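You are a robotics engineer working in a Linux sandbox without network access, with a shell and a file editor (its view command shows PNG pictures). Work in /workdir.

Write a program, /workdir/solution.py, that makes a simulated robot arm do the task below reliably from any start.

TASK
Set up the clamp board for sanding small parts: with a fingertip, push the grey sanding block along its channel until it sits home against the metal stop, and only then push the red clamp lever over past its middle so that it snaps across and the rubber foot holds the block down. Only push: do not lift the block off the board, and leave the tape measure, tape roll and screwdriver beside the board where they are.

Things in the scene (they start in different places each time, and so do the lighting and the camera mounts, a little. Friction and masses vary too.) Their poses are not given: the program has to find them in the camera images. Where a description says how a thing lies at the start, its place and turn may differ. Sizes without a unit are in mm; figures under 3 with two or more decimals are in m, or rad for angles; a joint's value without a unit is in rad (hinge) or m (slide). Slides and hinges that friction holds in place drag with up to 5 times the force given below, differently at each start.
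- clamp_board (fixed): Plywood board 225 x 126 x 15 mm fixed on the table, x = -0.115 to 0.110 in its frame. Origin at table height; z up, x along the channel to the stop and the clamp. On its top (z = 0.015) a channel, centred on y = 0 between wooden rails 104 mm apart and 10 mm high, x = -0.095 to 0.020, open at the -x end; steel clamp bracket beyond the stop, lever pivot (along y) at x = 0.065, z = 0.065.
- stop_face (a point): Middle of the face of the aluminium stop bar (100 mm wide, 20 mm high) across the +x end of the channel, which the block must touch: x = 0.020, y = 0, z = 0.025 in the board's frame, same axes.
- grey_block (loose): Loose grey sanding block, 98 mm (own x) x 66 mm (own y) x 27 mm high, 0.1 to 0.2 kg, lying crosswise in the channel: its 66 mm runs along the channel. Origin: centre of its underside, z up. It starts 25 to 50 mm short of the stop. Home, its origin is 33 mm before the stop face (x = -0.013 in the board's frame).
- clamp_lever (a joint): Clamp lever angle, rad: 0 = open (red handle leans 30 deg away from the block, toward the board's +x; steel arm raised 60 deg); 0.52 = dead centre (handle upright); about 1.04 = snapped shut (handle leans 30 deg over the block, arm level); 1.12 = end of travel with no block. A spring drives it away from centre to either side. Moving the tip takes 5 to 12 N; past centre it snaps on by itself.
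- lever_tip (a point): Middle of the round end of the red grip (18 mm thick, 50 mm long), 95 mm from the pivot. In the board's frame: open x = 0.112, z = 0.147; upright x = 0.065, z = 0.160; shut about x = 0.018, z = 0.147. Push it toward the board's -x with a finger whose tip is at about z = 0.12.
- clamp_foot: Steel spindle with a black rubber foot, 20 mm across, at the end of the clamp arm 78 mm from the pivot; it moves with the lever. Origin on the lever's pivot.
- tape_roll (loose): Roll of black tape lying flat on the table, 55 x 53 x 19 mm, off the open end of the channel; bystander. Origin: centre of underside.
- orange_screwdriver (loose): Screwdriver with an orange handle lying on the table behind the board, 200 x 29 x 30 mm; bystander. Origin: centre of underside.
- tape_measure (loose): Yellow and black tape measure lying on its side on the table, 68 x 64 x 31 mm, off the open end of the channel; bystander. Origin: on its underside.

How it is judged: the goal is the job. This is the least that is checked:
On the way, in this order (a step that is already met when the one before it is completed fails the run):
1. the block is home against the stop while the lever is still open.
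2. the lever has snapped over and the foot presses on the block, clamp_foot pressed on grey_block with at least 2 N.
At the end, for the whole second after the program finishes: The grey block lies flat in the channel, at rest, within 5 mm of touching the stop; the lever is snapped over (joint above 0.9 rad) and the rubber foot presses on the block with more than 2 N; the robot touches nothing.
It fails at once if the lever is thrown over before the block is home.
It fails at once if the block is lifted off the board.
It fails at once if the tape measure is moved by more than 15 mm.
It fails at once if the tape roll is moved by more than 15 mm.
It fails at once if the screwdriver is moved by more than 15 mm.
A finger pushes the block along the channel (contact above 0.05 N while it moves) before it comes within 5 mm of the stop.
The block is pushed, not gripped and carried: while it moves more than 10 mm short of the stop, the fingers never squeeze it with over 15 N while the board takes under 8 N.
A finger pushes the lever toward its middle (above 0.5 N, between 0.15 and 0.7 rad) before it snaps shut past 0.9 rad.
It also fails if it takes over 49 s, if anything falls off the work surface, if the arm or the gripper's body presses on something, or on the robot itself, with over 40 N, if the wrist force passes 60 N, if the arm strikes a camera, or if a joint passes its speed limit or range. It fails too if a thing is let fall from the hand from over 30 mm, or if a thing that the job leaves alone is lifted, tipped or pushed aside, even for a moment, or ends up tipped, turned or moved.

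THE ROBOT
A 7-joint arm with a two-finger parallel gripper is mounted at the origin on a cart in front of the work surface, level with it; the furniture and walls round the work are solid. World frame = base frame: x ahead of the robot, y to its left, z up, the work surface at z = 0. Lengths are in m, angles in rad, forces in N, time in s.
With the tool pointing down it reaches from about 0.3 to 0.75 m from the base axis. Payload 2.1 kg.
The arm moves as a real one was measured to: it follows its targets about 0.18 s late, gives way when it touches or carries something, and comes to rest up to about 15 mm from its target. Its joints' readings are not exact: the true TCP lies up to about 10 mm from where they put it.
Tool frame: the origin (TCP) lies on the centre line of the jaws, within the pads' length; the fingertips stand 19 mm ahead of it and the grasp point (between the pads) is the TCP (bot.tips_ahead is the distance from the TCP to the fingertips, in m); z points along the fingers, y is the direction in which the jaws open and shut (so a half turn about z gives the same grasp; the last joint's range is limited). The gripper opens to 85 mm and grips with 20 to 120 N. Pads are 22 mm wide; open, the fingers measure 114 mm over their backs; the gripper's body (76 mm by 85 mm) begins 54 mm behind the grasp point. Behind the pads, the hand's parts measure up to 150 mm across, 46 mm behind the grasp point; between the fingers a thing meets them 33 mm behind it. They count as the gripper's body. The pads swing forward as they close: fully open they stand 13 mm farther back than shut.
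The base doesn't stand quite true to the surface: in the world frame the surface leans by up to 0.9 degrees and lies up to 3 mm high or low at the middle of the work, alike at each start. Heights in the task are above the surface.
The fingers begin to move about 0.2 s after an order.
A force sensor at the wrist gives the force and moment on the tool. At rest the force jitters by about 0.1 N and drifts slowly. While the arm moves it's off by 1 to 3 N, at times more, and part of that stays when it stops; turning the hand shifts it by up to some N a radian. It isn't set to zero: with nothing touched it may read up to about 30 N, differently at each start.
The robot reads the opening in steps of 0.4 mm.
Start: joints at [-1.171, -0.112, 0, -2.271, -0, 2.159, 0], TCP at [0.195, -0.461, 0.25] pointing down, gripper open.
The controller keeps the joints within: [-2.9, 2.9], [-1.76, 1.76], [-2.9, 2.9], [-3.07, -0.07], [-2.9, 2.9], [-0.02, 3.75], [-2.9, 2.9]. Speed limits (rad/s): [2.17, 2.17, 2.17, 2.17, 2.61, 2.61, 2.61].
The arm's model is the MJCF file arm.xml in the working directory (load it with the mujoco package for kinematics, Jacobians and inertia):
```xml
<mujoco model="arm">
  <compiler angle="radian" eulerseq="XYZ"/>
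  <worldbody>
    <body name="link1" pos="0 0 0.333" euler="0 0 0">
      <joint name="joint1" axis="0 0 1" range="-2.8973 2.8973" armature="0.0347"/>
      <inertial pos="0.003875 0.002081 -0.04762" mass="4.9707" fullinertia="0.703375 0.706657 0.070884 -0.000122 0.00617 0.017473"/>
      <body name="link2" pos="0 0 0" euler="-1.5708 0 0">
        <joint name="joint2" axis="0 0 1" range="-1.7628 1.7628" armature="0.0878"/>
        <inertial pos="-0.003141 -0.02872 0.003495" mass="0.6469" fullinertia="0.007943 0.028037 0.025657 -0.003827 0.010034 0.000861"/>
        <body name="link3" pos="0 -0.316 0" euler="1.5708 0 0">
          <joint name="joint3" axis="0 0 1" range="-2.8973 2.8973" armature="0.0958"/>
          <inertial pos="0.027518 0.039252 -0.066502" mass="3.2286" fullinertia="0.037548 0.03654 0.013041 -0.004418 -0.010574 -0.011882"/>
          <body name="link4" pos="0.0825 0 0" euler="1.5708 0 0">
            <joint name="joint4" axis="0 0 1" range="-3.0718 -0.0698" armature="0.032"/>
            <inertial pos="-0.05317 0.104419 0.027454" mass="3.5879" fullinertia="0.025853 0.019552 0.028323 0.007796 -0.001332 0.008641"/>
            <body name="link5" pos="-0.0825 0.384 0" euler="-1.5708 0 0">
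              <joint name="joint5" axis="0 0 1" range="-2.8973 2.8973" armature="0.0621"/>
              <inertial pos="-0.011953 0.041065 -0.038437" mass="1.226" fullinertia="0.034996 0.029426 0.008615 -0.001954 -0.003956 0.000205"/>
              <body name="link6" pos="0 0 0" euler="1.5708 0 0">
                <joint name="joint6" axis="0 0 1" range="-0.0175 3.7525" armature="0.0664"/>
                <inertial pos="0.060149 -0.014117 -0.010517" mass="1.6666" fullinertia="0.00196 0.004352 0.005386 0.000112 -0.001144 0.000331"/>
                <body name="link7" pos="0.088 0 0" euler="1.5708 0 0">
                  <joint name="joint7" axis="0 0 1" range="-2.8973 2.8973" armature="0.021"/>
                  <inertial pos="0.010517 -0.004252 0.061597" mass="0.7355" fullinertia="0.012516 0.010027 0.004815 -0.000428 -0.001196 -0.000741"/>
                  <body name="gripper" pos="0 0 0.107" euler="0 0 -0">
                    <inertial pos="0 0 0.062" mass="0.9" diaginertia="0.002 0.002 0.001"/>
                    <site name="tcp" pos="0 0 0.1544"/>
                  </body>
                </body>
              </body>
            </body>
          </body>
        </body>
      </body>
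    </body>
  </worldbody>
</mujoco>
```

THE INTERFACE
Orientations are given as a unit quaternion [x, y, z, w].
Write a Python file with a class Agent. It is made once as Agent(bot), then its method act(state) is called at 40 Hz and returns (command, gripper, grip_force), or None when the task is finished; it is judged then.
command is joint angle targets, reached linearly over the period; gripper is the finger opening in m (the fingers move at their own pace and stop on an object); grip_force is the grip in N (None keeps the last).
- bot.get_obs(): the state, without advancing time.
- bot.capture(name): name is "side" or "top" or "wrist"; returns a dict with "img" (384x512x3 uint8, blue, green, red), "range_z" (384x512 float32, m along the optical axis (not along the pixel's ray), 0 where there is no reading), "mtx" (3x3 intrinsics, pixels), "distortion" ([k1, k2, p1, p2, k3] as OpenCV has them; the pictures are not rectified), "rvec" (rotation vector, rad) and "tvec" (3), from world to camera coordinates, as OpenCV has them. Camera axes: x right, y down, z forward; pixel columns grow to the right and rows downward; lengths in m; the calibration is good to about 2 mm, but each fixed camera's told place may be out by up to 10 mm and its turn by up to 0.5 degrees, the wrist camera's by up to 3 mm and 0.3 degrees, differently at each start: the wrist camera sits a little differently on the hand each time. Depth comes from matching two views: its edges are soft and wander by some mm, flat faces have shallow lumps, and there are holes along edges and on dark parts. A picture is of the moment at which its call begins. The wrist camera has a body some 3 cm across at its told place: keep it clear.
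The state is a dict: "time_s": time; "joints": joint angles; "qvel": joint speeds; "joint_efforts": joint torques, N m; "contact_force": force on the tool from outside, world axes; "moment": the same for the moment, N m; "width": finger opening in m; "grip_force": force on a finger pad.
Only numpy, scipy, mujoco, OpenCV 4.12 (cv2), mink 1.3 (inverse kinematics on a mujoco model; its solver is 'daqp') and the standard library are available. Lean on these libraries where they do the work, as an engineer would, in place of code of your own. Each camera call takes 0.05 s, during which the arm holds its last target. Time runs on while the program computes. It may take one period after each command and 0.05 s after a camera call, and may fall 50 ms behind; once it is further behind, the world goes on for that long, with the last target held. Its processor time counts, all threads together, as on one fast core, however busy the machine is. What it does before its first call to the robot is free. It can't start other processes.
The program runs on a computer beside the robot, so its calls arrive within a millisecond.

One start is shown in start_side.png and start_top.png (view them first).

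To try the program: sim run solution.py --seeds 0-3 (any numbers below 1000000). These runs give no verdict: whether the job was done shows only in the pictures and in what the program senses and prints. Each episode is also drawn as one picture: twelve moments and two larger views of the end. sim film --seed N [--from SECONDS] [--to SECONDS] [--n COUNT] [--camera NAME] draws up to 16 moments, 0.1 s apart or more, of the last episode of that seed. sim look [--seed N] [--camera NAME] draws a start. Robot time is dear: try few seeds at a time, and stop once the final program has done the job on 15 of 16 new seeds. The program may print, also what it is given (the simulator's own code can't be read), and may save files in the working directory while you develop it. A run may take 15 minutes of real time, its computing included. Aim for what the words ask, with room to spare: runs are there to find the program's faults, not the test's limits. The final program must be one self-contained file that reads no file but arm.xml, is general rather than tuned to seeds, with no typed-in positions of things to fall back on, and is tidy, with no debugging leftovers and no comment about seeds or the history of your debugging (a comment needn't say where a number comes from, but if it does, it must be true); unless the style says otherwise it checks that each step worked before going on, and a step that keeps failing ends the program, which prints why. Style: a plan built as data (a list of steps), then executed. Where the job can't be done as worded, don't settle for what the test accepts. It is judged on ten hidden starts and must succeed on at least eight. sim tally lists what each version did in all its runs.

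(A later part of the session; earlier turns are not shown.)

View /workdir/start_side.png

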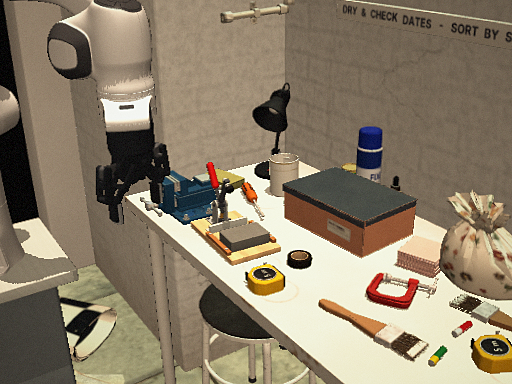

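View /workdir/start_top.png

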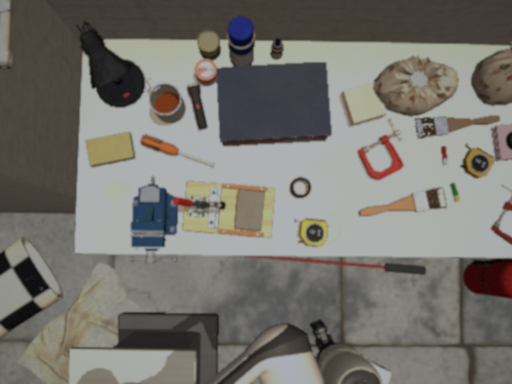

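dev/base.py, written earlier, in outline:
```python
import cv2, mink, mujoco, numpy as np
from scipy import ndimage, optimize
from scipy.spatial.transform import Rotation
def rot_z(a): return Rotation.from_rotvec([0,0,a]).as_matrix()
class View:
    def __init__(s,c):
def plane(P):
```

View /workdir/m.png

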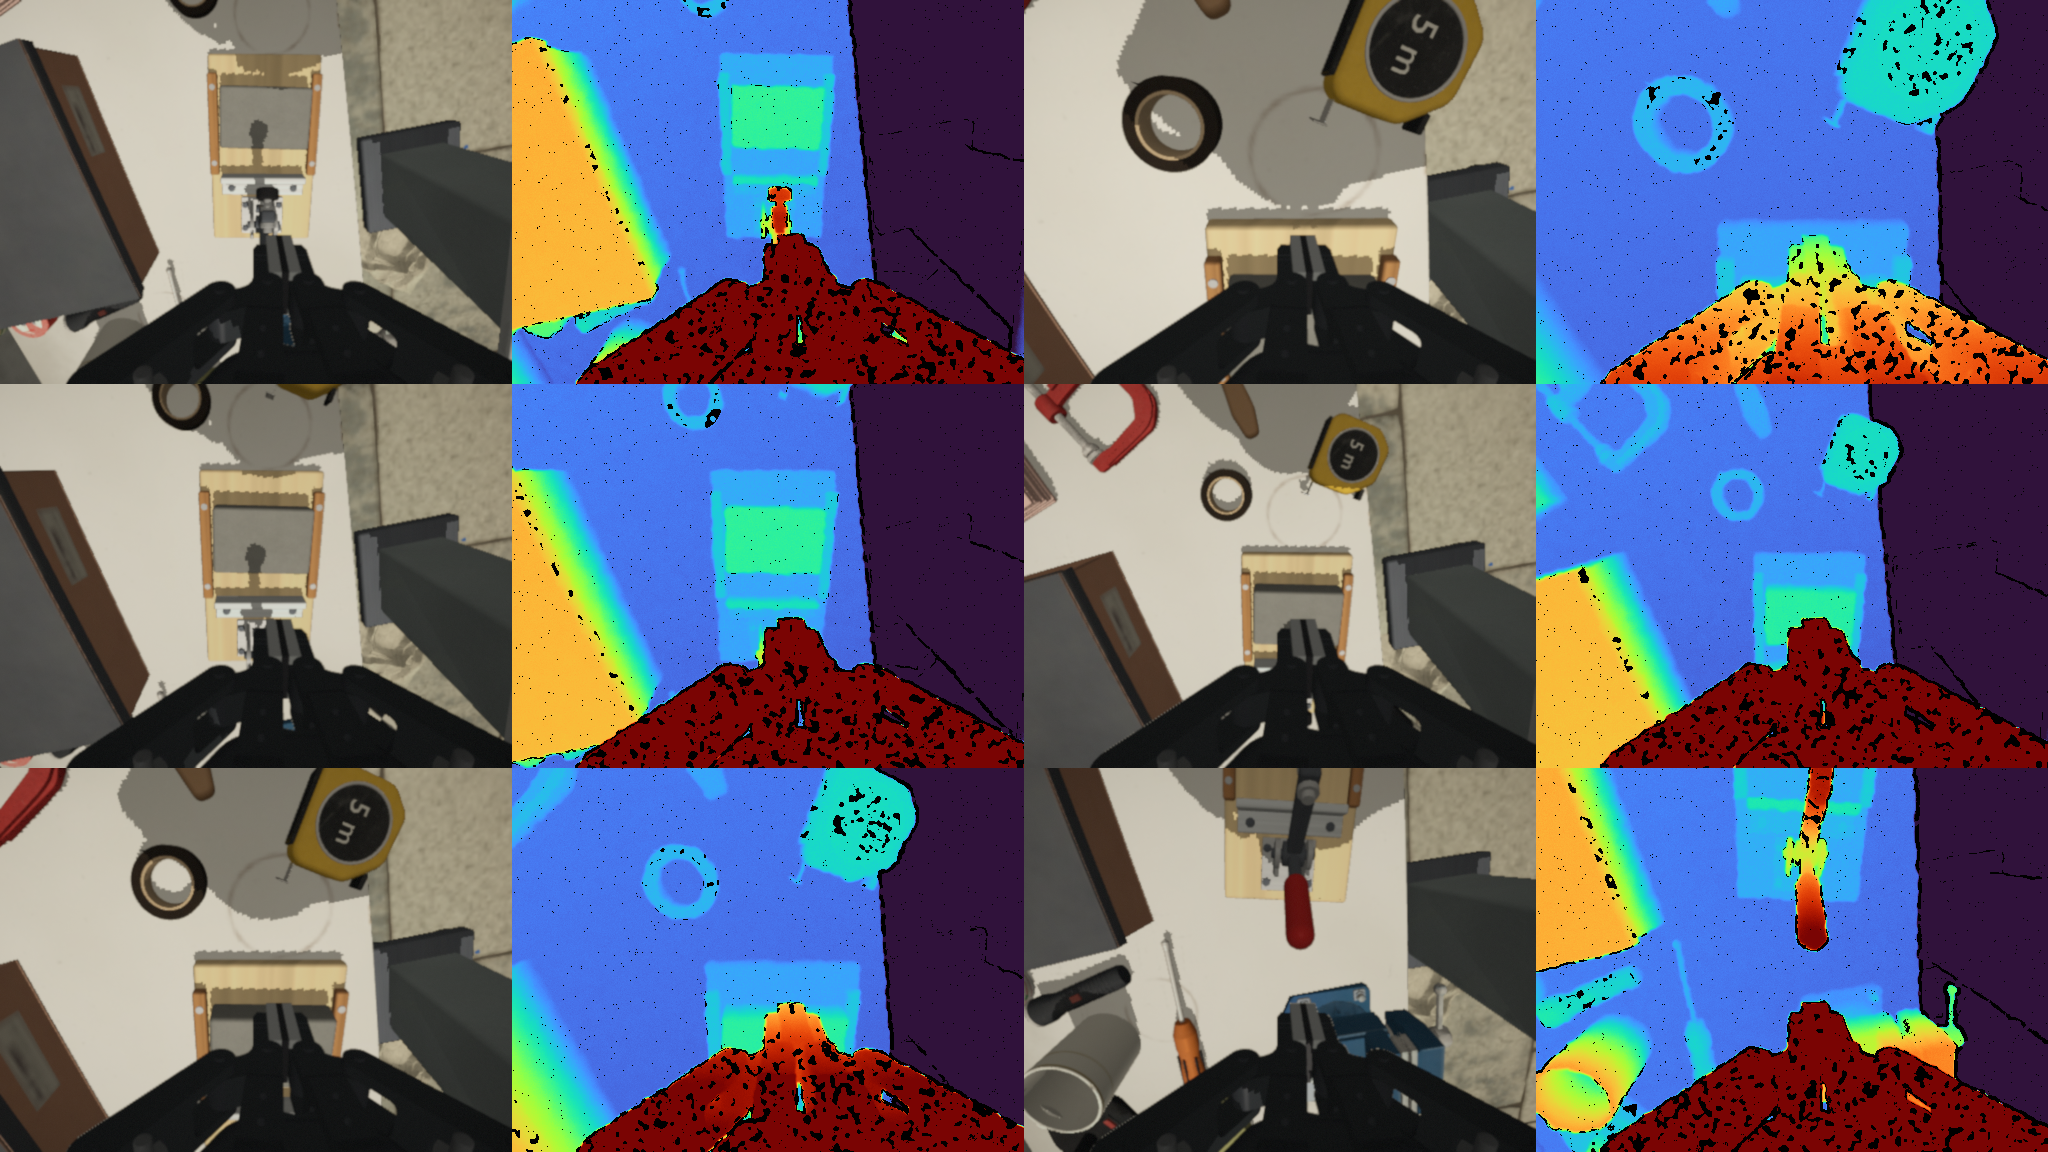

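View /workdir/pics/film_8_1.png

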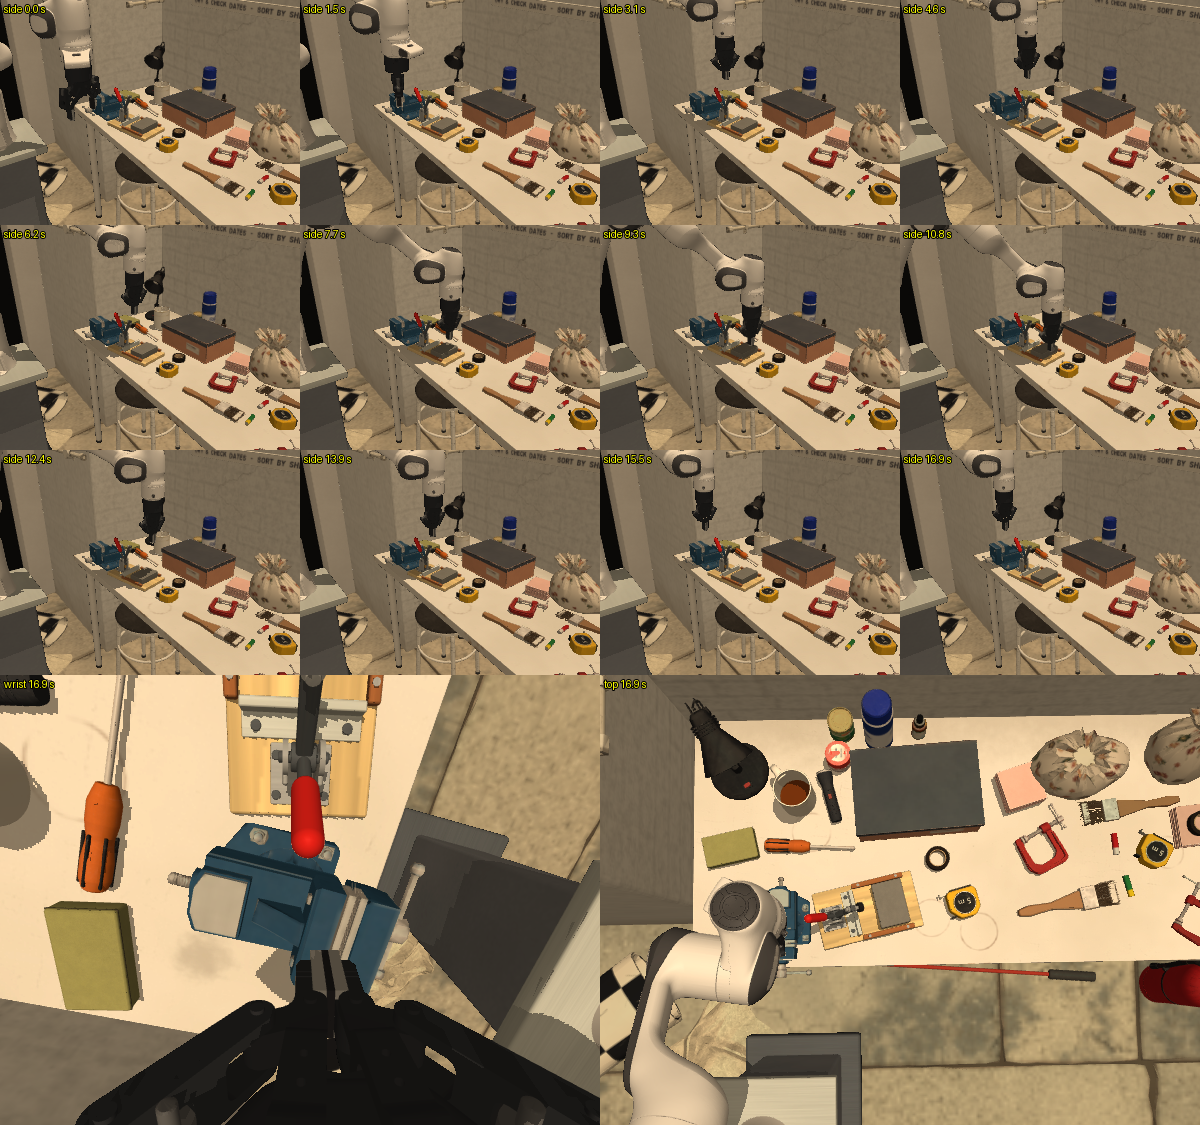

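```bash
cd /workdir; cat > dev/t2.py <<'E'
import sys;sys.path.insert(0,'dev')
from base import *;import pickle,glob
np.set_printoptions(precision=4,suppress=True,linewidth=150)
m=mujoco.MjModel.from_xml_path('arm.xml');D=mujoco.MjData(m)
ims=[]
for f in sorted(glob.glob('dev/e_*')):
    out,log=pickle.load(open(f,'rb'));o,a=out['pose']
    row=[]
    for i in range(6):
        v=View(out[i][0]);P=v.points;k=np.linalg.norm(P[:,:2]-o[:2],axis=1)<.3
        c=plane(P[k]);
        D.qpos[:]=out[i][1]['joints'];mujoco.mj_kinematics(m,D);T=(P-D.site_xpos[0])@D.site_xmat[0].reshape(3,3)
        f_=T[(abs(T[:,0])<.03)&(abs(T[:,1])<.03)&(T[:,2]>-.005)&(T[:,2]<.028)]
        print(i,c,c@[o[0],o[1],1],np.percentile(f_,[2,50,98],axis=0).T.ravel())
        P=P.copy();P[:,2]-=P[:,:2]@c[:2]+c[2];L=(P-o)@rot_z(a)
        if i in(0,5):
            im=np.zeros((400,800,3),'u1');col=cv2.applyColorMap(np.clip((L[:,2]+.005)/.06*255,0,255).astype('u1'),cv2.COLORMAP_TURBO)[:,0]
            for p,cc in zip(L,col):
                if p[2]<.17 and abs(p[0])<.2: cv2.circle(im,(int(400+p[0]*2000),int(200-p[1]*2000)),1,cc.tolist(),-1)
            s=np.zeros((400,800,3),'u1')
            for p,r in zip(L,v.red):
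                if abs(p[1])<.045 and abs(p[0])<.2: cv2.circle(s,(int(400+p[0]*2000),int(380-p[2]*2000)),0,(0,0,255) if r else (200,200,200),-1)
            row.append(np.vstack([im,s]))
    ims.append(np.hstack(row))
cv2.imwrite('m.png',np.vstack(ims))
Q=np.array([l[0]['joints'] for l in log]);C=np.array([l[1] for l in log])
for i in range(0,400,8): print(i,Q[i+7]-C[i],(C[i+1]-C[i])*40)
E
python dev/t2.py
```

View /workdir/m.png

```text
0 [ 0.0066 -0.0126 -0.0027] 0.004829257509412209 [-0.0094 -0.007   0.0117 -0.016  -0.0004  0.0123 -0.0046  0.0028  0.0211]
1 [ 0.0054 -0.0134 -0.0031] 0.004154066766961401 [-0.0093 -0.0073  0.0088 -0.0151 -0.0002  0.0123 -0.0047  0.0031  0.0197]
2 [ 0.0031 -0.015  -0.0042] 0.002369214041578735 [-0.0093 -0.0059  0.0041 -0.0163  0.0003  0.0119 -0.0047  0.0031  0.0228]
3 [ 0.0035 -0.0143 -0.0042] 0.002375257520363272 [-0.0093 -0.0055  0.0223 -0.0183  0.0001  0.0212 -0.0046  0.004   0.0251]
4 [ 0.0025 -0.0154 -0.0041] 0.0023565544058639963 [-0.0093 -0.007   0.0121 -0.0177  0.0005  0.0124 -0.0047  0.0034  0.0192]
5 [ 0.0117 -0.0083 -0.0025] 0.006266519542526584 [-0.0094 -0.0068  0.0119 -0.0167 -0.0004  0.0124 -0.0047  0.0032  0.0235]
0 [ 0.0137 -0.0084 -0.0018] 0.00701847609467525 [-0.0107 -0.0086  0.0143 -0.0148  0.0023  0.0149 -0.0047  0.0031  0.0216]
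1 [ 0.0128 -0.0091 -0.0023] 0.006160297912076814 [-0.0105 -0.0087  0.0148 -0.0137  0.0022  0.0151 -0.0046  0.0035  0.0218]
2 [ 0.0116 -0.0113 -0.0042] 0.0041351319554029774 [-0.0107 -0.0091  0.0066 -0.0131  0.0017  0.0149 -0.0047  0.0032  0.0224]
3 [ 0.012  -0.0109 -0.0046] 0.003925979759758181 [-0.0105  0.0075  0.0213 -0.0292  0.0051  0.0291 -0.0039  0.0179  0.0271]
4 [ 0.011  -0.0119 -0.0038] 0.004411772711338578 [-0.0108 -0.0082  0.009  -0.0135  0.0028  0.015  -0.0047  0.0028  0.0195]
5 [ 0.0168 -0.0023 -0.0006] 0.008449423655217607 [-0.0108 -0.0082  0.0108 -0.0153  0.0021  0.0145 -0.0047  0.0033  0.0227]
0 [-0.      0.0009 -0.      0.0011  0.     -0.0019 -0.    ] [ 0.0008 -0.0003  0.     -0.0003  0.      0.     -0.0022]
8 [-0.0017  0.0016 -0.      0.001   0.     -0.002   0.0053] [ 0.0263 -0.01    0.0001 -0.0112  0.      0.0012 -0.0761]
16 [-0.0041  0.0052 -0.      0.0038  0.     -0.0024  0.0198] [ 0.0792 -0.0287  0.0001 -0.0321  0.      0.0034 -0.2269]
24 [-0.0052  0.0127 -0.      0.0093  0.     -0.0033  0.0282] [ 0.1486 -0.0484  0.0001 -0.0539  0.      0.0055 -0.4193]
32 [-0.0067  0.0236 -0.0001  0.0171 -0.     -0.0045  0.0364] [ 0.2253 -0.0603  0.0001 -0.0665  0.      0.0062 -0.6226]
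40 [-0.0081  0.032  -0.0001  0.023  -0.     -0.0057  0.045 ] [ 0.3008 -0.0567  0.0001 -0.0618  0.      0.0051 -0.8124]
48 [-0.009   0.0321 -0.0001  0.0235 -0.     -0.0065  0.0532] [ 0.366  -0.0332  0.0001 -0.0358  0.      0.0026 -0.9709]
56 [-0.0095  0.0285 -0.      0.0206 -0.     -0.0067  0.0603] [ 0.412   0.0088  0.0001  0.0099  0.     -0.0011 -1.0872]
64 [-0.0098  0.0218  0.0002  0.0134 -0.     -0.006   0.0656] [ 0.4318  0.0621  0.      0.0681 -0.     -0.0061 -1.1547]
72 [-0.0093  0.0046  0.0004 -0.0055 -0.     -0.0043  0.0688] [ 0.4226  0.1148  0.      0.1276 -0.     -0.0127 -1.169 ]
80 [-0.0083 -0.0199  0.0006 -0.0292 -0.     -0.001   0.0696] [ 0.3873  0.1552 -0.      0.1759 -0.     -0.0207 -1.1272]
88 [-0.0073 -0.0319  0.0007 -0.0401  0.      0.0038  0.0676] [ 0.3327  0.1748 -0.0001  0.2032 -0.     -0.0284 -1.0284]
96 [-0.006  -0.0309  0.0007 -0.0429  0.      0.0099  0.0632] [ 0.267   0.1709 -0.0001  0.2037 -0.     -0.0328 -0.8771]
104 [-0.0044 -0.0269  0.0008 -0.0429  0.      0.0165  0.0568] [ 0.1976  0.1458 -0.0001  0.1777 -0.     -0.0319 -0.6852]
112 [-0.0028 -0.0233  0.0008 -0.0417  0.      0.0224  0.0489] [ 0.1307  0.1062 -0.0001  0.1318 -0.     -0.0255 -0.4722]
120 [-0.0015 -0.0197  0.0008 -0.0395  0.      0.0264  0.0403] [ 0.0715  0.0616 -0.0001  0.0773  0.     -0.0157 -0.2653]
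128 [-0.0007 -0.0165  0.0008 -0.0361  0.      0.0259  0.0318] [ 0.026   0.023  -0.0001  0.0289  0.     -0.006  -0.0974]
136 [-0.0005 -0.0144  0.0009 -0.0332  0.      0.0248  0.0248] [ 0.0017  0.0015 -0.      0.0019  0.     -0.0004 -0.0063]
144 [-0.0006 -0.014   0.0009 -0.0324  0.      0.0243  0.0216] [0. 0. 0. 0. 0. 0. 0.]
152 [-0.0006 -0.014   0.0009 -0.0323  0.      0.0242  0.021 ] [0. 0. 0. 0. 0. 0. 0.]
160 [-0.0006 -0.014   0.0009 -0.0323  0.      0.0242  0.021 ] [0. 0. 0. 0. 0. 0. 0.]
168 [-0.0006 -0.014   0.0009 -0.0323 -0.      0.0242  0.021 ] [0. 0. 0. 0. 0. 0. 0.]
176 [ 0.0003 -0.0152  0.0009 -0.0327  0.      0.0229  0.0214] [-0.0241  0.0472 -0.0001  0.0138  0.      0.0333 -0.0243]
184 [ 0.0094 -0.0244  0.0003 -0.0346  0.      0.0087  0.0274] [-0.0845  0.171  -0.0001  0.0561  0.      0.1149 -0.0846]
192 [ 0.0131 -0.0314 -0.0005 -0.0355  0.     -0.0073  0.0294] [-0.1014  0.2187  0.      0.0848  0.      0.1338 -0.1014]
200 [ 0.0102 -0.0253 -0.0018 -0.034   0.     -0.006   0.0263] [-0.0599  0.1363  0.0001  0.0598 -0.      0.0765 -0.0598]
208 [ 0.0078 -0.0126 -0.0021 -0.0267  0.     -0.0043  0.0241] [-0.0055  0.0127  0.0001  0.0058 -0.      0.0069 -0.0055]
216 [ 0.0077 -0.0091 -0.0021 -0.022   0.     -0.0044  0.024 ] [0. 0. 0. 0. 0. 0. 0.]
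224 [ 0.0077 -0.0091 -0.0021 -0.0206  0.     -0.0044  0.024 ] [0. 0. 0. 0. 0. 0. 0.]
232 [ 0.0077 -0.0092 -0.0021 -0.0206  0.     -0.0044  0.024 ] [0. 0. 0. 0. 0. 0. 0.]
240 [ 0.0077 -0.0091 -0.0021 -0.0206  0.     -0.0044  0.024 ] [0. 0. 0. 0. 0. 0. 0.]
248 [ 0.0083 -0.0105 -0.0021 -0.0211  0.     -0.0052  0.0244] [-0.0154  0.037  -0.0001  0.0159  0.      0.0211 -0.0155]
256 [ 0.012  -0.0219 -0.0021 -0.0277  0.     -0.0092  0.0272] [-0.0669  0.1642 -0.0001  0.0746  0.      0.0896 -0.067 ]
264 [ 0.0135 -0.0335 -0.0021 -0.0372 -0.     -0.0093  0.0284] [-0.1127  0.2935 -0.0001  0.1503  0.      0.1432 -0.1128]
272 [ 0.0127 -0.0379 -0.0023 -0.0442 -0.     -0.0069  0.0279] [-0.1274  0.3588  0.      0.2118  0.      0.147  -0.1274]
280 [ 0.0113 -0.0351 -0.0027 -0.0459 -0.     -0.0042  0.0267] [-0.107   0.3256  0.0001  0.2176 -0.      0.1079 -0.1069]
288 [ 0.0095 -0.0267 -0.0028 -0.0412 -0.     -0.003   0.0253] [-0.0632  0.2035  0.0001  0.1479 -0.      0.0557 -0.0631]
296 [ 0.0081 -0.016  -0.0028 -0.0315  0.     -0.0038  0.0242] [-0.0173  0.0572  0.0001  0.0431 -0.      0.0141 -0.0173]
304 [ 0.008  -0.0099 -0.0028 -0.0237  0.     -0.0047  0.024 ] [0. 0. 0. 0. 0. 0. 0.]
312 [ 0.0081 -0.0099 -0.0028 -0.0217  0.     -0.0047  0.024 ] [0. 0. 0. 0. 0. 0. 0.]
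320 [ 0.0081 -0.01   -0.0028 -0.0216  0.     -0.0047  0.024 ] [0. 0. 0. 0. 0. 0. 0.]
328 [ 0.0081 -0.01   -0.0028 -0.0216  0.     -0.0047  0.024 ] [0. 0. 0. 0. 0. 0. 0.]
336 [ 0.0081 -0.01   -0.0028 -0.0216  0.     -0.0047  0.024 ] [-0.      0.0032  0.     -0.0008 -0.      0.004   0.    ]
344 [ 0.0081 -0.0139 -0.0028 -0.0201  0.     -0.0111  0.024 ] [ 0.      0.0791 -0.     -0.017  -0.      0.0962  0.    ]
352 [ 0.0081 -0.018  -0.0028 -0.0159  0.     -0.0186  0.024 ] [ 0.      0.1527  0.     -0.0209 -0.      0.1737  0.    ]
360 [ 0.0081 -0.014  -0.0028 -0.0129  0.     -0.0184  0.024 ] [ 0.      0.1416  0.     -0.0071 -0.      0.1487  0.    ]
368 [ 0.0081 -0.0061 -0.0028 -0.0123  0.     -0.0133  0.024 ] [ 0.      0.0506  0.     -0.     -0.      0.0506  0.    ]
376 [ 0.0081 -0.0027 -0.0028 -0.0121  0.     -0.0106  0.024 ] [0. 0. 0. 0. 0. 0. 0.]
384 [ 0.0081 -0.0027 -0.0028 -0.0121  0.     -0.0106  0.024 ] [0. 0. 0. 0. 0. 0. 0.]
392 [ 0.0081 -0.0027 -0.0028 -0.0121  0.     -0.0105  0.024 ] [0. 0. 0. 0. 0. 0. 0.]
```

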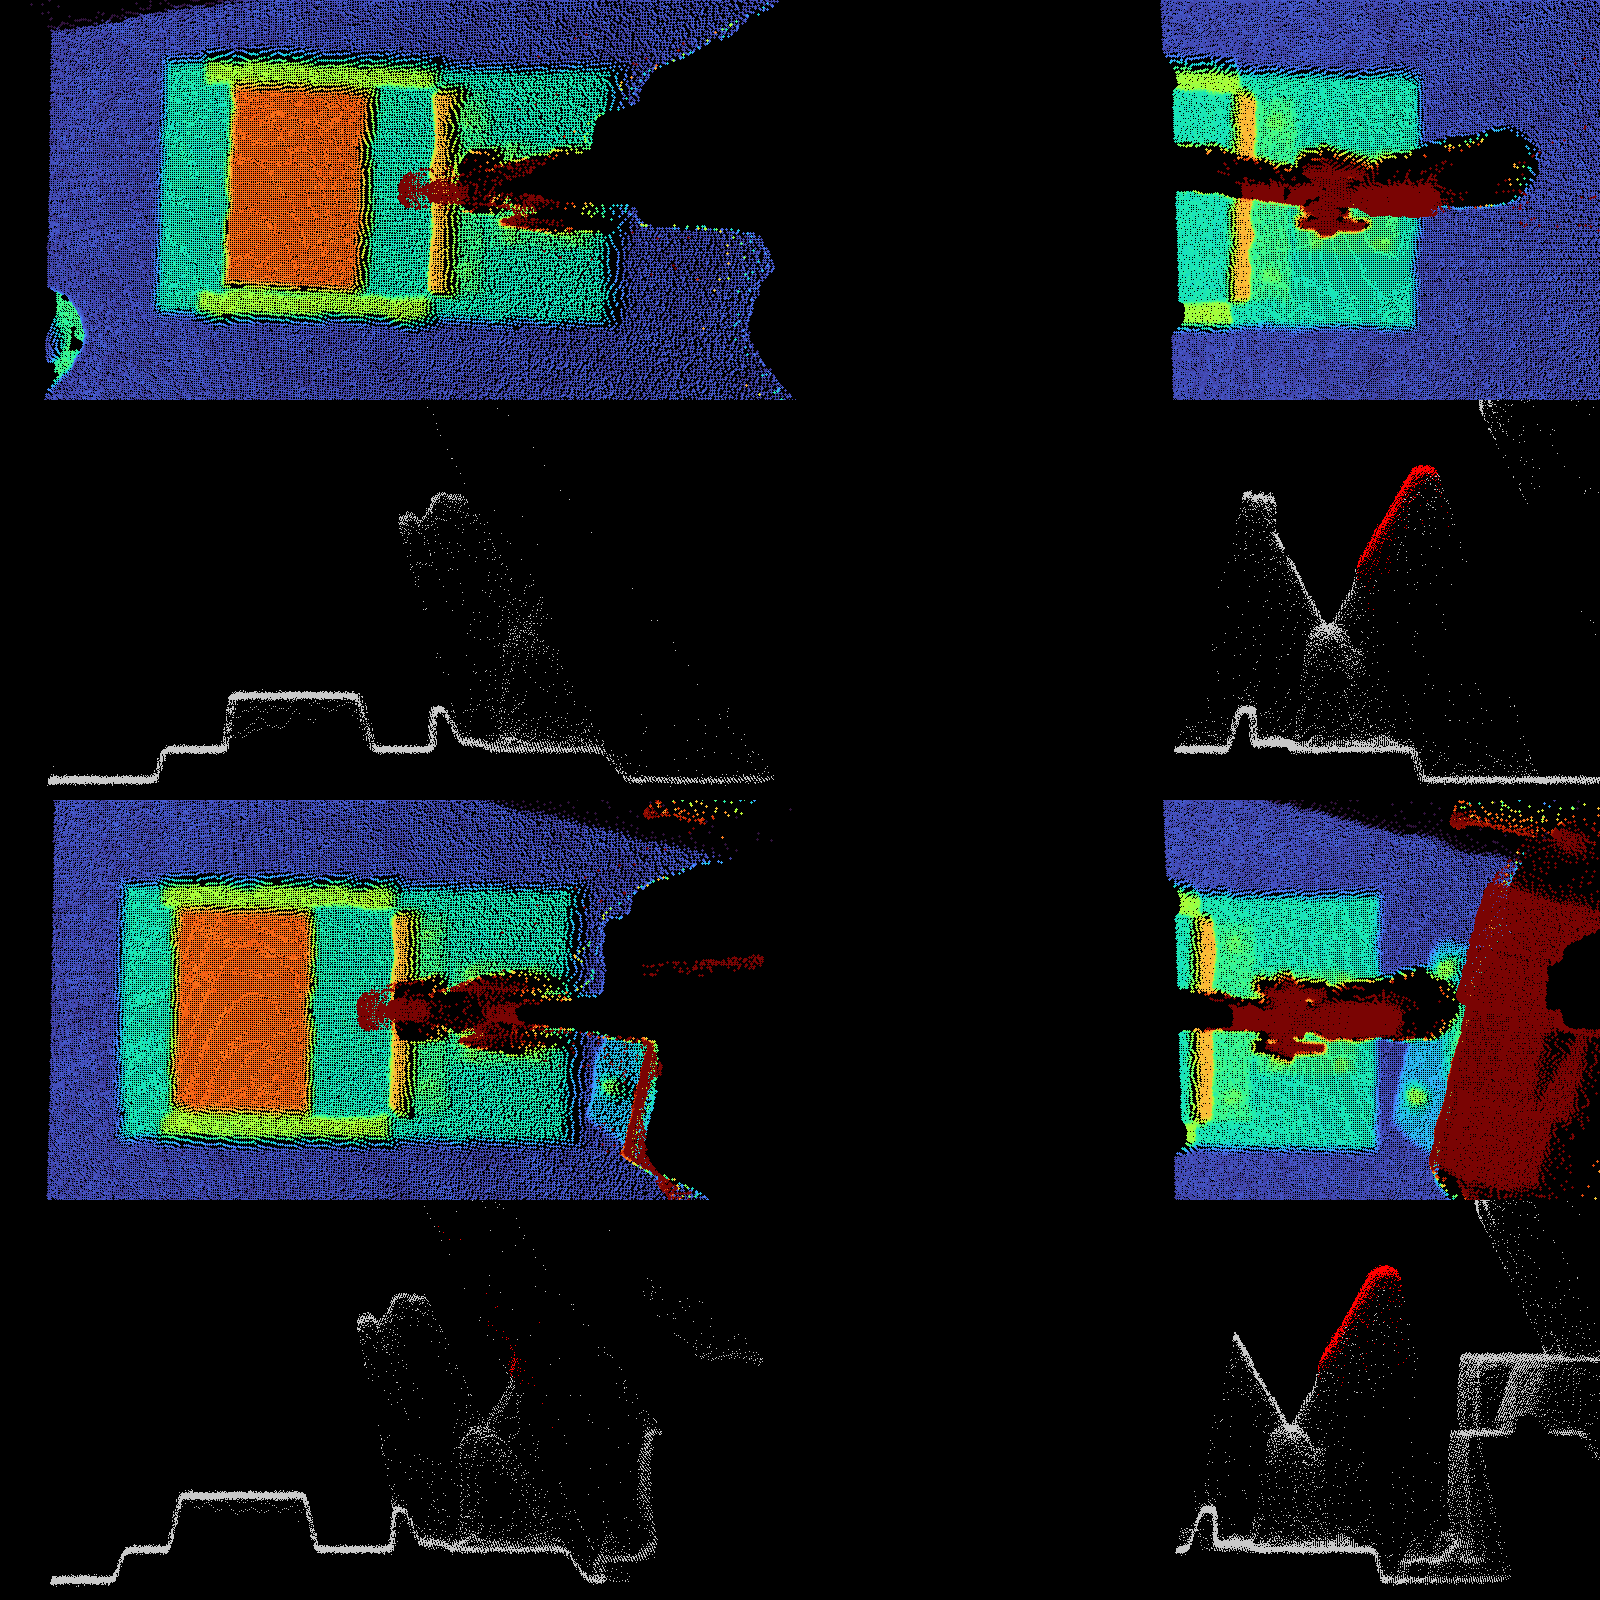

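```bash
cd /workdir; cat > solution.py <<'E'
"""Push the sanding block home against its stop, then push the clamp lever over.

The top camera finds the board and the wrist camera measures board, block and lever from
close by. Both pushes are made with the side of the nearly shut fingers, pointing down.
The job is the list PLAN, which Agent executes. Units: m, rad, N, s.
"""
from collections import deque
from dataclasses import dataclass

import cv2
import mink
import mujoco
import numpy as np
from scipy import ndimage, optimize, special
from scipy.spatial.transform import Rotation

# The things, in the board's frame.
BOARD_MIDDLE_X = -0.0025
BOARD_HALF = (0.1125, 0.063)
BOARD_TOP = 0.015
CHANNEL_START_X = -0.095
CHANNEL_HALF_WIDTH = 0.052
RAIL_TOP = 0.025
STOP_X = 0.020
BLOCK_HALF = (0.033, 0.049)
BLOCK_TOP = 0.042
PIVOT_X = 0.065
LEVER_LENGTH = 0.095
LEVER_UPRIGHT = 0.52
GRIP_RADIUS = 0.009

# The robot.
PERIOD = 0.025
LAG_PERIODS = 7
TRIM_GAIN = 2.5             # 1/s, integral feedback on the joint readings
TRIM_LIMIT = 0.1
SWING_SPEED = 1.4           # rad/s
PAD_HALF_WIDTH = 0.011
JAW_GAP = 0.006             # the slot between the pads centres the round grip
GRIP_FORCE = 20.0
POINTING_DOWN = np.diag([1.0, -1.0, -1.0])  # tool in the board's frame, camera on the -x side

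# The job.
STANDOFF = PAD_HALF_WIDTH + 0.013
BLOCK_PUSH_Z = 0.025
LEVER_PUSH_Z = 0.130        # keeps the grip's end on the pads and the fingertips above a vise
LEVER_PUSH_END_X = 0.062    # well past dead centre, short of the shut handle
SAFE_Z = 0.22
HOME_GAP = 0.003
OPEN_ANGLE = 0.2
SHUT_ANGLE = 0.9
BUMP_FORCE = 12.0
SEAT_FORCE = 9.0
MAX_FORCE = 35.0
ATTEMPTS = 3
DEADLINE = 45.0


class StepFailed(Exception):
    """A step did not have the effect that it should."""


@dataclass(frozen=True)
class Spot:
    """A fingertip place in the board's axes: x from an anchor, z above the table."""
    anchor: str
    x: float
    z: float


@dataclass(frozen=True)
class Stage:
    """Steps, each (Agent method, arguments...), that are repeated together if one fails."""
    name: str
    steps: list


OVER_BLOCK = Spot("board", 0.02, SAFE_Z)
OVER_LEVER = Spot("board", 0.15, SAFE_Z)
BEHIND_BLOCK = Spot("block_rear", -STANDOFF, BLOCK_PUSH_Z)
BEHIND_LEVER = Spot("lever_rear", STANDOFF, LEVER_PUSH_Z)
HOME_PUSH_X = STOP_X - 2 * BLOCK_HALF[0] - PAD_HALF_WIDTH

PLAN = [
    Stage("find the board", [
        ("find_board",),
        ("swing", OVER_BLOCK),
        ("look",),
    ]),
    Stage("push the block home", [
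        ("move", OVER_BLOCK, 0.15),
        ("look",),
        ("measure_block",),
        ("check_room", BEHIND_BLOCK),
        ("move", Spot("block_rear", -STANDOFF, 0.07), 0.13),
        ("settle",),
        ("move", BEHIND_BLOCK, 0.05),
        ("settle",),
        ("push_to_stop", Spot("board", HOME_PUSH_X + 0.02, BLOCK_PUSH_Z), 0.025),
        ("press", Spot("board", HOME_PUSH_X - 0.02, BLOCK_PUSH_Z + 0.003), 0.04),
        ("move", Spot("board", HOME_PUSH_X - 0.02, 0.11), 0.12),
        ("move", OVER_BLOCK, 0.15),
        ("look",),
        ("measure_block",),
        ("check_block_home",),
    ]),
    Stage("throw the lever", [
        ("move", OVER_LEVER, 0.15),
        ("look",),
        ("measure_lever",),
        ("check_lever_open",),
        ("check_room", BEHIND_LEVER),
        ("move", BEHIND_LEVER, 0.07),
        ("settle",),
        ("press", Spot("board", LEVER_PUSH_END_X, LEVER_PUSH_Z), 0.03),
        ("press", Spot("board", LEVER_PUSH_END_X + 0.02, SAFE_Z), 0.1),
        ("move", OVER_BLOCK, 0.15),
        ("look",),
        ("measure_lever",),
        ("check_lever_shut",),
    ]),
    Stage("inspect the result", [
        ("look",),
        ("measure_block",),
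        ("check_block_home",),
    ]),
]


@dataclass(frozen=True)
class Frame:
    """A rigid frame, given by its origin and its axes (columns) in the parent frame."""
    origin: np.ndarray
    axes: np.ndarray

    def local(self, points):
        return (points - self.origin) @ self.axes

    def world(self, points):
        return self.origin + points @ self.axes.T

    def shifted(self, x, y, yaw):
        turn = Rotation.from_euler("z", yaw).as_matrix()
        return Frame(self.world(np.array([x, y, 0.0])), self.axes @ turn)


def point_cloud(shot, max_step=np.inf):
    """World points of a picture and which are red, without those on depth steps."""
    depth = shot["range_z"]
    step = cv2.morphologyEx(depth, cv2.MORPH_GRADIENT, np.ones((3, 3), np.uint8))
    rows, cols = np.nonzero((depth > 0) & (step < max_step))
    pixels = np.column_stack([cols, rows]).astype(float)[:, None]
    rays = cv2.undistortPoints(pixels, np.asarray(shot["mtx"]), np.asarray(shot["distortion"]))
    points = np.column_stack([rays[:, 0], np.ones(len(rows))]) * depth[rows, cols, None]
    points = (points - shot["tvec"]) @ Rotation.from_rotvec(shot["rvec"]).as_matrix()
    blue, green, red = shot["img"][rows, cols].T.astype(float)
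    return points, (red > 30) & (red > 1.7 * np.maximum(green, blue))


def level_on_table(points, frame):
    """The frame, moved and tilted so that its xy plane is the table seen in the points."""
    local = frame.local(points[::7])
    local = local[np.abs(local[:, 2]) < 0.04]
    if len(local) < 500:
        raise StepFailed("the table is not in view")
    terms = np.column_stack([local[:, :2], np.ones(len(local))])
    plane = np.array([0.0, 0.0, np.percentile(local[:, 2], 30)])
    for band in (0.010, 0.007, 0.005, 0.004, 0.003):
        on_plane = np.abs(terms @ plane - local[:, 2]) < band
        plane = np.linalg.lstsq(terms[on_plane], local[on_plane, 2], rcond=None)[0]
    tilt = Rotation.from_rotvec([plane[1], -plane[0], 0.0]).as_matrix()
    return Frame(frame.world(np.array([0.0, 0.0, plane[2]])), frame.axes @ tilt)


def board_relief(x, y, ceiling):
    """Rough height of the board, with its block and open clamp, at places in its frame."""
    on_board = (np.abs(x - BOARD_MIDDLE_X) < BOARD_HALF[0]) & (np.abs(y) < BOARD_HALF[1])
    channel = on_board & (x > CHANNEL_START_X) & (x < STOP_X)
    clamp = (x > 0.005) & (x < 0.115) & (np.abs(y) < 0.012)
    rails = channel & (np.abs(y) > CHANNEL_HALF_WIDTH)
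    block = channel & (np.abs(x + 0.05) < BLOCK_HALF[0])
    return np.select([clamp, rails, block, on_board], [ceiling, RAIL_TOP, BLOCK_TOP, BOARD_TOP])


def search_board(points):
    """The board's frame, from matching its relief against a height map of the arm's reach."""
    cell, reach, ceiling, radius = 0.004, 0.9, 0.06, 36
    table = level_on_table(points, Frame(np.zeros(3), np.eye(3)))
    local = table.local(points)
    edges = [np.arange(0.0, reach, cell), np.arange(-reach, reach, cell)]
    counts = np.histogram2d(local[:, 0], local[:, 1], edges)[0]
    sums = np.histogram2d(local[:, 0], local[:, 1], edges,
                          weights=np.clip(local[:, 2], 0.0, ceiling))[0]
    nearest = ndimage.distance_transform_edt(counts == 0, return_distances=False,
                                             return_indices=True)
    heights = (sums / np.maximum(counts, 1))[tuple(nearest)].astype(np.float32)

    grid_x, grid_y = np.mgrid[-radius:radius + 1, -radius:radius + 1] * cell
    matches = []
    for yaw in np.radians(np.arange(0, 360, 6)):
        x = grid_x * np.cos(yaw) + grid_y * np.sin(yaw)
        y = grid_y * np.cos(yaw) - grid_x * np.sin(yaw)
        relief = cv2.blur(board_relief(x, y, ceiling).astype(np.float32), (3, 3))
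        mask = (np.abs(x) < BOARD_HALF[0] + 0.012) & (np.abs(y) < BOARD_HALF[1] + 0.015)
        cost = cv2.matchTemplate(heights, relief, cv2.TM_SQDIFF, mask=mask.astype(np.float32))
        i, j = np.unravel_index(cost.argmin(), cost.shape)
        matches.append((cost[i, j] / mask.sum(), edges[0][i + radius], edges[1][j + radius], yaw))
    cost, x, y, yaw = min(matches)
    if cost > 0.012 ** 2:
        raise StepFailed("nothing in the top view has the shape of the board")
    return table.shifted(x + cell / 2, y + cell / 2, yaw)


def fit_slab(name, points, guess, half, bottom, top):
    """(x, y, yaw) of a rectangle of the given half sizes that rises from bottom to top."""
    def misfit(pose, xy, raised, softness):
        cos, sin = np.cos(pose[2]), np.sin(pose[2])
        inset = half - np.abs((xy - pose[:2]) @ [[cos, -sin], [sin, cos]])
        return special.expit(inset / softness).prod(axis=1) - raised

    pose = np.array(guess, float)
    for softness, margin in ((0.008, 0.04), (0.003, 0.015), (0.001, 0.008)):
        local = Frame(np.zeros(3), np.eye(3)).shifted(*pose).local(points)
        near = points[np.all(np.abs(local[:, :2]) < np.add(half, margin), axis=1)]
        if len(near) < 500:
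            raise StepFailed(f"the {name} is not in view")
        near = near[::len(near) // 8000 + 1]
        raised = np.clip((near[:, 2] - bottom) / (top - bottom), 0.0, 1.0)
        fit = optimize.least_squares(misfit, pose, args=(near[:, :2], raised, softness),
                                     loss="cauchy", f_scale=0.4, x_scale=[1, 1, 10], ftol=1e-4)
        pose = fit.x
    if np.mean(np.abs(fit.fun) > 0.5) > 0.08:
        raise StepFailed(f"what the wrist camera sees does not fit the {name}")
    return pose


def refine_board(points, board):
    """The board's frame, corrected by a close view."""
    board = level_on_table(points[np.linalg.norm(points - board.origin, axis=1) < 0.25], board)
    local = board.local(points)
    pose = fit_slab("board", local[local[:, 2] < BLOCK_TOP + 0.008], (BOARD_MIDDLE_X, 0, 0),
                    BOARD_HALF, 0.0, BOARD_TOP)
    return board.shifted(*pose).shifted(-BOARD_MIDDLE_X, 0.0, 0.0)


def locate_block(local):
    """(x, y) of the middle of the block's rear face, from points in the board's frame."""
    x, y, z = local.T
    channel = local[(x > -0.13) & (x < STOP_X - 0.008) & (np.abs(y) < CHANNEL_HALF_WIDTH - 0.008)
                    & (z < BLOCK_TOP + 0.015)]
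    top = channel[np.abs(channel[:, 2] - BLOCK_TOP) < 0.004]
    if len(top) < 500:
        raise StepFailed("no block is seen lying flat in the channel")
    guess = (np.median(top[:, 0]), 0.0, 0.0)
    x, y, yaw = fit_slab("block", channel, guess, (BLOCK_HALF[0], 1.0), BOARD_TOP, BLOCK_TOP)
    return np.array([x + y * np.tan(yaw) - BLOCK_HALF[0], 0.0])


def locate_lever_tip(red):
    """(x, y) of the grip's round end, from red points in the board's frame."""
    x, y, z = red.T
    grip = red[(np.abs(x - PIVOT_X) < 0.08) & (np.abs(y) < 0.025) & (z > 0.11) & (z < 0.18)]
    if len(grip) < 30:
        raise StepFailed("the lever's red grip is not in view")
    crown = grip[grip[:, 2] > np.percentile(grip[:, 2], 98) - 0.003]
    return crown[:, :2].mean(axis=0)


def eased(duration):
    """Shares of a smooth move done after each period; the peak rate is 1.5 times the mean."""
    count = max(int(np.ceil(duration / PERIOD)), 1)
    time = np.arange(1, count + 1) / count
    return time * time * (3 - 2 * time)


class Arm:
    """Kinematics of the fingertips, and joint commands trimmed against friction and sag."""

    def __init__(self, tips_ahead):
        model = mujoco.MjModel.from_xml_path("arm.xml")
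        self.tips = np.array([0.0, 0.0, tips_ahead])
        self.low, self.high = (model.jnt_range + [0.03, -0.03]).T
        self.config = mink.Configuration(model)
        self.tool_task = mink.FrameTask("tcp", "site", position_cost=1.0, orientation_cost=0.5)
        self.elbow_task = mink.PostureTask(model, cost=[0, 0, 0.02, 0, 0, 0, 0])
        self.elbow_task.set_target(np.zeros(7))
        self.history = deque(maxlen=LAG_PERIODS)
        self.trim = np.zeros(7)

    def fingertips(self, joints):
        self.config.update(joints)
        tool = self.config.get_transform_frame_to_world("tcp", "site")
        return tool.apply(self.tips)

    def solve(self, position, axes, joints, iterations=2):
        """Joint angles near the given ones that put the fingertips at the position."""
        self.config.update(joints)
        self.tool_task.set_target(mink.SE3.from_rotation_and_translation(
            mink.SO3.from_matrix(axes), position - axes @ self.tips))
        for _ in range(iterations):
            step = mink.solve_ik(self.config, [self.tool_task, self.elbow_task], 1.0, "daqp", 1e-4)
            self.config.integrate_inplace(step, 1.0)
        return self.config.q.copy()

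    def command(self, wanted, measured):
        self.history.append(wanted)
        self.trim += TRIM_GAIN * PERIOD * (self.history[0] - measured)
        self.trim = np.clip(self.trim, -TRIM_LIMIT, TRIM_LIMIT)
        return np.clip(wanted + self.trim, self.low, self.high)


class Agent:
    """Executes PLAN. A step that takes time is a generator that yields once per period."""

    def __init__(self, bot):
        self.bot = bot
        self.arm = Arm(bot.tips_ahead)
        self.state = None
        self.wanted = None
        self.forces = deque(maxlen=4)
        self.force_zero = None
        self.board = None
        self.anchors = {"board": np.zeros(2)}
        self.points = self.red = None
        self.block_gap = self.lever_angle = None
        self.run = self.execute(PLAN)

    def act(self, state):
        self.state = state
        self.forces.append(np.array(state["contact_force"]))
        if self.wanted is None:
            self.wanted = np.array(state["joints"])
            self.tare()
        try:
            next(self.run)
        except StopIteration:
            return None
        return self.arm.command(self.wanted, state["joints"]), JAW_GAP, GRIP_FORCE

    def execute(self, plan):
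        for stage in plan:
            for attempt in range(1, ATTEMPTS + 1):
                try:
                    yield from self.perform(stage)
                    break
                except StepFailed as failure:
                    print(f"{stage.name}, attempt {attempt}: {failure}")
                    yield from self.withdraw()
                    if attempt == ATTEMPTS or self.state["time_s"] > DEADLINE:
                        print(f"Gave up: could not {stage.name}: {failure}")
                        return
        print(f"Done: block {1000 * self.block_gap:.1f} mm from the stop, "
              f"lever at {self.lever_angle:.2f} rad")

    def perform(self, stage):
        for action, *arguments in stage.steps:
            for _ in getattr(self, action)(*arguments) or ():
                if self.state["time_s"] > DEADLINE:
                    raise StepFailed("out of time")
                yield

    # Motion

    def tare(self):
        self.force_zero = np.mean(self.forces, axis=0)

    def force(self):
        return np.mean(self.forces, axis=0) - self.force_zero

    def position(self, spot):
        x, y = self.anchors[spot.anchor]
        return self.board.world(np.array([x + spot.x, y, spot.z]))

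    def line(self, goal, speed):
        """Lead the fingertips straight to the goal at the given mean speed."""
        start = self.arm.fingertips(self.wanted)
        for share in eased(np.linalg.norm(goal - start) / speed):
            self.wanted = self.arm.solve(start + share * (goal - start),
                                         self.board.axes @ POINTING_DOWN, self.wanted)
            yield

    def guarded(self, motion, limit):
        for _ in motion:
            force = np.linalg.norm(self.force())
            if force > limit:
                raise StepFailed(f"the hand met an unexpected force of {force:.0f} N")
            yield

    def arrive(self, tolerance=0.0015, patience=1.5):
        """Wait for the fingertips to come to rest where they are wanted."""
        goal = self.arm.fingertips(self.wanted)
        for _ in range(round(patience / PERIOD)):
            yield
            miss = np.linalg.norm(self.arm.fingertips(self.state["joints"]) - goal)
            if miss < tolerance and np.abs(self.state["qvel"]).max() < 0.03:
                return
        if miss > 0.006:
            raise StepFailed(f"the hand stays {1000 * miss:.0f} mm from its target")

    def swing(self, spot):
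        """Travel in joint space, turning the hand the way that its last joint allows."""
        goal, axes = self.position(spot), self.board.axes @ POINTING_DOWN
        start, seed = self.wanted, self.wanted.copy()
        seed[0] = np.arctan2(goal[1], goal[0])
        seed[6] = (seed[0] - np.arctan2(axes[1, 0], axes[0, 0]) + np.pi) % (2 * np.pi) - np.pi
        end = self.arm.solve(goal, axes, np.clip(seed, self.arm.low, self.arm.high), 30)
        if (np.linalg.norm(self.arm.fingertips(end) - goal) > 0.002
                or np.any(end < self.arm.low) or np.any(end > self.arm.high)):
            raise StepFailed("the board is out of the arm's reach")
        for share in eased(max(1.5 * np.abs(end - start).max() / SWING_SPEED, 0.5)):
            self.wanted = start + share * (end - start)
            yield

    def move(self, spot, speed):
        """Move through free space."""
        yield from self.guarded(self.line(self.position(spot), speed), BUMP_FORCE)

    def settle(self):
        yield from self.guarded(self.arrive(), BUMP_FORCE)
        self.tare()

    def press(self, spot, speed):
        """Move while the fingers may be touching something."""
        yield from self.guarded(self.line(self.position(spot), speed), MAX_FORCE)
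        yield from self.guarded(range(LAG_PERIODS), MAX_FORCE)

    def push_to_stop(self, spot, speed):
        """Push along the channel until the block pushes back."""
        for _ in self.press(spot, speed):
            if -self.force() @ self.board.axes[:, 0] > SEAT_FORCE:
                return
            yield
        raise StepFailed("the fingers did not feel the stop")

    def withdraw(self):
        """Ease off from whatever the fingers press on, then rise clear of the board."""
        if self.board is None:
            return
        here = self.board.local(self.arm.fingertips(self.state["joints"]))
        if here[2] > SAFE_Z - 0.02:
            return
        force = self.force()
        if np.linalg.norm(force) > SEAT_FORCE / 2:
            here += 0.012 * force @ self.board.axes / np.linalg.norm(force)
            yield from self.line(self.board.world(here), 0.04)
        yield from self.line(self.board.world(np.array([*here[:2], SAFE_Z])), 0.12)

    # Seeing

    def find_board(self):
        self.board = search_board(point_cloud(self.bot.capture("top"))[0])

    def look(self):
        """Take a wrist picture at rest and correct the board's frame by it."""
        yield from self.guarded(self.arrive(tolerance=0.005), MAX_FORCE)
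        self.tare()
        points, self.red = point_cloud(self.bot.capture("wrist"), max_step=0.006)
        self.board = refine_board(points, self.board)
        self.points = self.board.local(points)

    def measure_block(self):
        self.anchors["block_rear"] = rear = locate_block(self.points)
        self.block_gap = STOP_X - rear[0] - 2 * BLOCK_HALF[0]

    def measure_lever(self):
        tip = locate_lever_tip(self.points[self.red])
        self.anchors["lever_rear"] = tip + [GRIP_RADIUS, 0.0]
        self.lever_angle = LEVER_UPRIGHT + np.arcsin((PIVOT_X - tip[0]) / LEVER_LENGTH)

    # Checks

    def check_room(self, spot):
        """Nothing may stand where the fingers are to come down."""
        x, y, z = (self.points - self.board.local(self.position(spot))).T
        in_the_way = ((np.abs(x) < PAD_HALF_WIDTH + 0.003) & (np.abs(y) < 0.025)
                      & (z > -0.004) & (z < 0.04))
        if in_the_way.sum() > 20:
            raise StepFailed(f"there is no room for the fingers at the {spot.anchor}")

    def check_block_home(self):
        if abs(self.block_gap) > HOME_GAP:
            raise StepFailed(f"the block is {1000 * self.block_gap:.1f} mm from the stop")

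    def check_lever_open(self):
        if self.lever_angle > OPEN_ANGLE:
            raise StepFailed(f"the lever is at {self.lever_angle:.2f} rad, not open")

    def check_lever_shut(self):
        if self.lever_angle < SHUT_ANGLE:
            raise StepFailed(f"the lever is at {self.lever_angle:.2f} rad, not shut")
E
cat > dev/t3.py <<'E'
import sys;sys.path.insert(0,'.')
from solution import *;import pickle,glob,time
np.set_printoptions(precision=4,suppress=True,linewidth=150)
yaw=lambda b:np.degrees(np.arctan2(b.axes[1,0],b.axes[0,0]))
for f in sorted(glob.glob('dev/d_*')):
    d=pickle.load(open(f,'rb'));t=time.process_time();b=search_board(point_cloud(d['top'])[0]);print(b.origin,yaw(b),time.process_time()-t)
rng=np.random.default_rng(0)
for f in sorted(glob.glob('dev/e_*')):
    out,log=pickle.load(open(f,'rb'));b0=search_board(point_cloud(out['top'])[0]);print('top',b0.origin,yaw(b0))
    for i in(0,1,5):
        t=time.process_time();P,red=point_cloud(out[i][0],.006);b=refine_board(P,b0);L=b.local(P);t=time.process_time()-t
        s=L[(abs(L[:,2]-.035)<.002)&(abs(L[:,0]-.024)<.012)&(abs(L[:,1])<.045)&(abs(L[:,1])>.025)]
        print(i,b.origin,yaw(b),'stop',np.percentile(s[:,0],[2,50,98]),locate_block(L) if i<5 else locate_lever_tip(L[red]),t)
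        E=[]
        for k in range(20):
            try: E.append(np.linalg.norm(refine_board(P,b.shifted(*rng.uniform(-1,1,3)*[.03,.03,.15])).origin-b.origin))
            except StepFailed: E.append(9)
        print('  basin',np.sort(E)[-4:])
E
python dev/t3.py
```

```text
[ 0.514  -0.298   0.0081] 78.00031705937711 1.5142464640000002
[ 0.51   -0.222  -0.0029] 101.9993368190015 1.3776313210000004
[ 0.53   -0.322   0.0135] 71.9991332013415 1.4807054830000004
[ 0.514 -0.326  0.014] 77.99961791967493 1.357556852
[ 0.534  -0.31   -0.0137] 77.99904965193733 1.3540467240000007
[ 0.554  -0.274   0.0023] 83.99930456240628 1.2771471429999988
top [ 0.514 -0.326  0.014] 77.99961791967493
0 [ 0.5046 -0.3383  0.0048] 78.34212583088517 stop [0.0214 0.0237 0.0269] [-0.0807  0.    ] 0.6431353339999983
  basin [0.0001 0.0001 0.0001 0.0001]
1 [ 0.5035 -0.3375  0.0041] 78.47649167648765 stop [0.0198 0.0224 0.0254] [-0.0806  0.    ] 0.724028440999998
  basin [0.0001 0.0002 0.0002 0.0002]
5 [ 0.5082 -0.3347  0.0063] 78.82354679401094 stop [0.0203 0.0238 0.0272] [ 0.1114 -0.0006] 0.6101183899999967
  basin [0.0001 0.0001 0.0001 0.0001]
top [ 0.51   -0.222  -0.0029] 101.9993368190015
0 [ 0.5213 -0.241   0.0073] 103.34042662293535 stop [0.0211 0.0236 0.0263] [-0.0873  0.    ] 0.608440899999998
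  basin [0.0002 0.0002 0.0002 0.0002]
1 [ 0.5203 -0.2401  0.0065] 103.15744079151685 stop [0.0202 0.0229 0.0265] [-0.0881  0.    ] 0.757298856999995
  basin [0.0002 0.0002 0.0003 0.0003]
5 [ 0.5239 -0.2362  0.0087] 103.12852228779231 stop [0.0215 0.0247 0.028 ] [ 0.1117 -0.0004] 0.7020061800000121
  basin [0.0001 0.0001 0.0001 0.0001]
```

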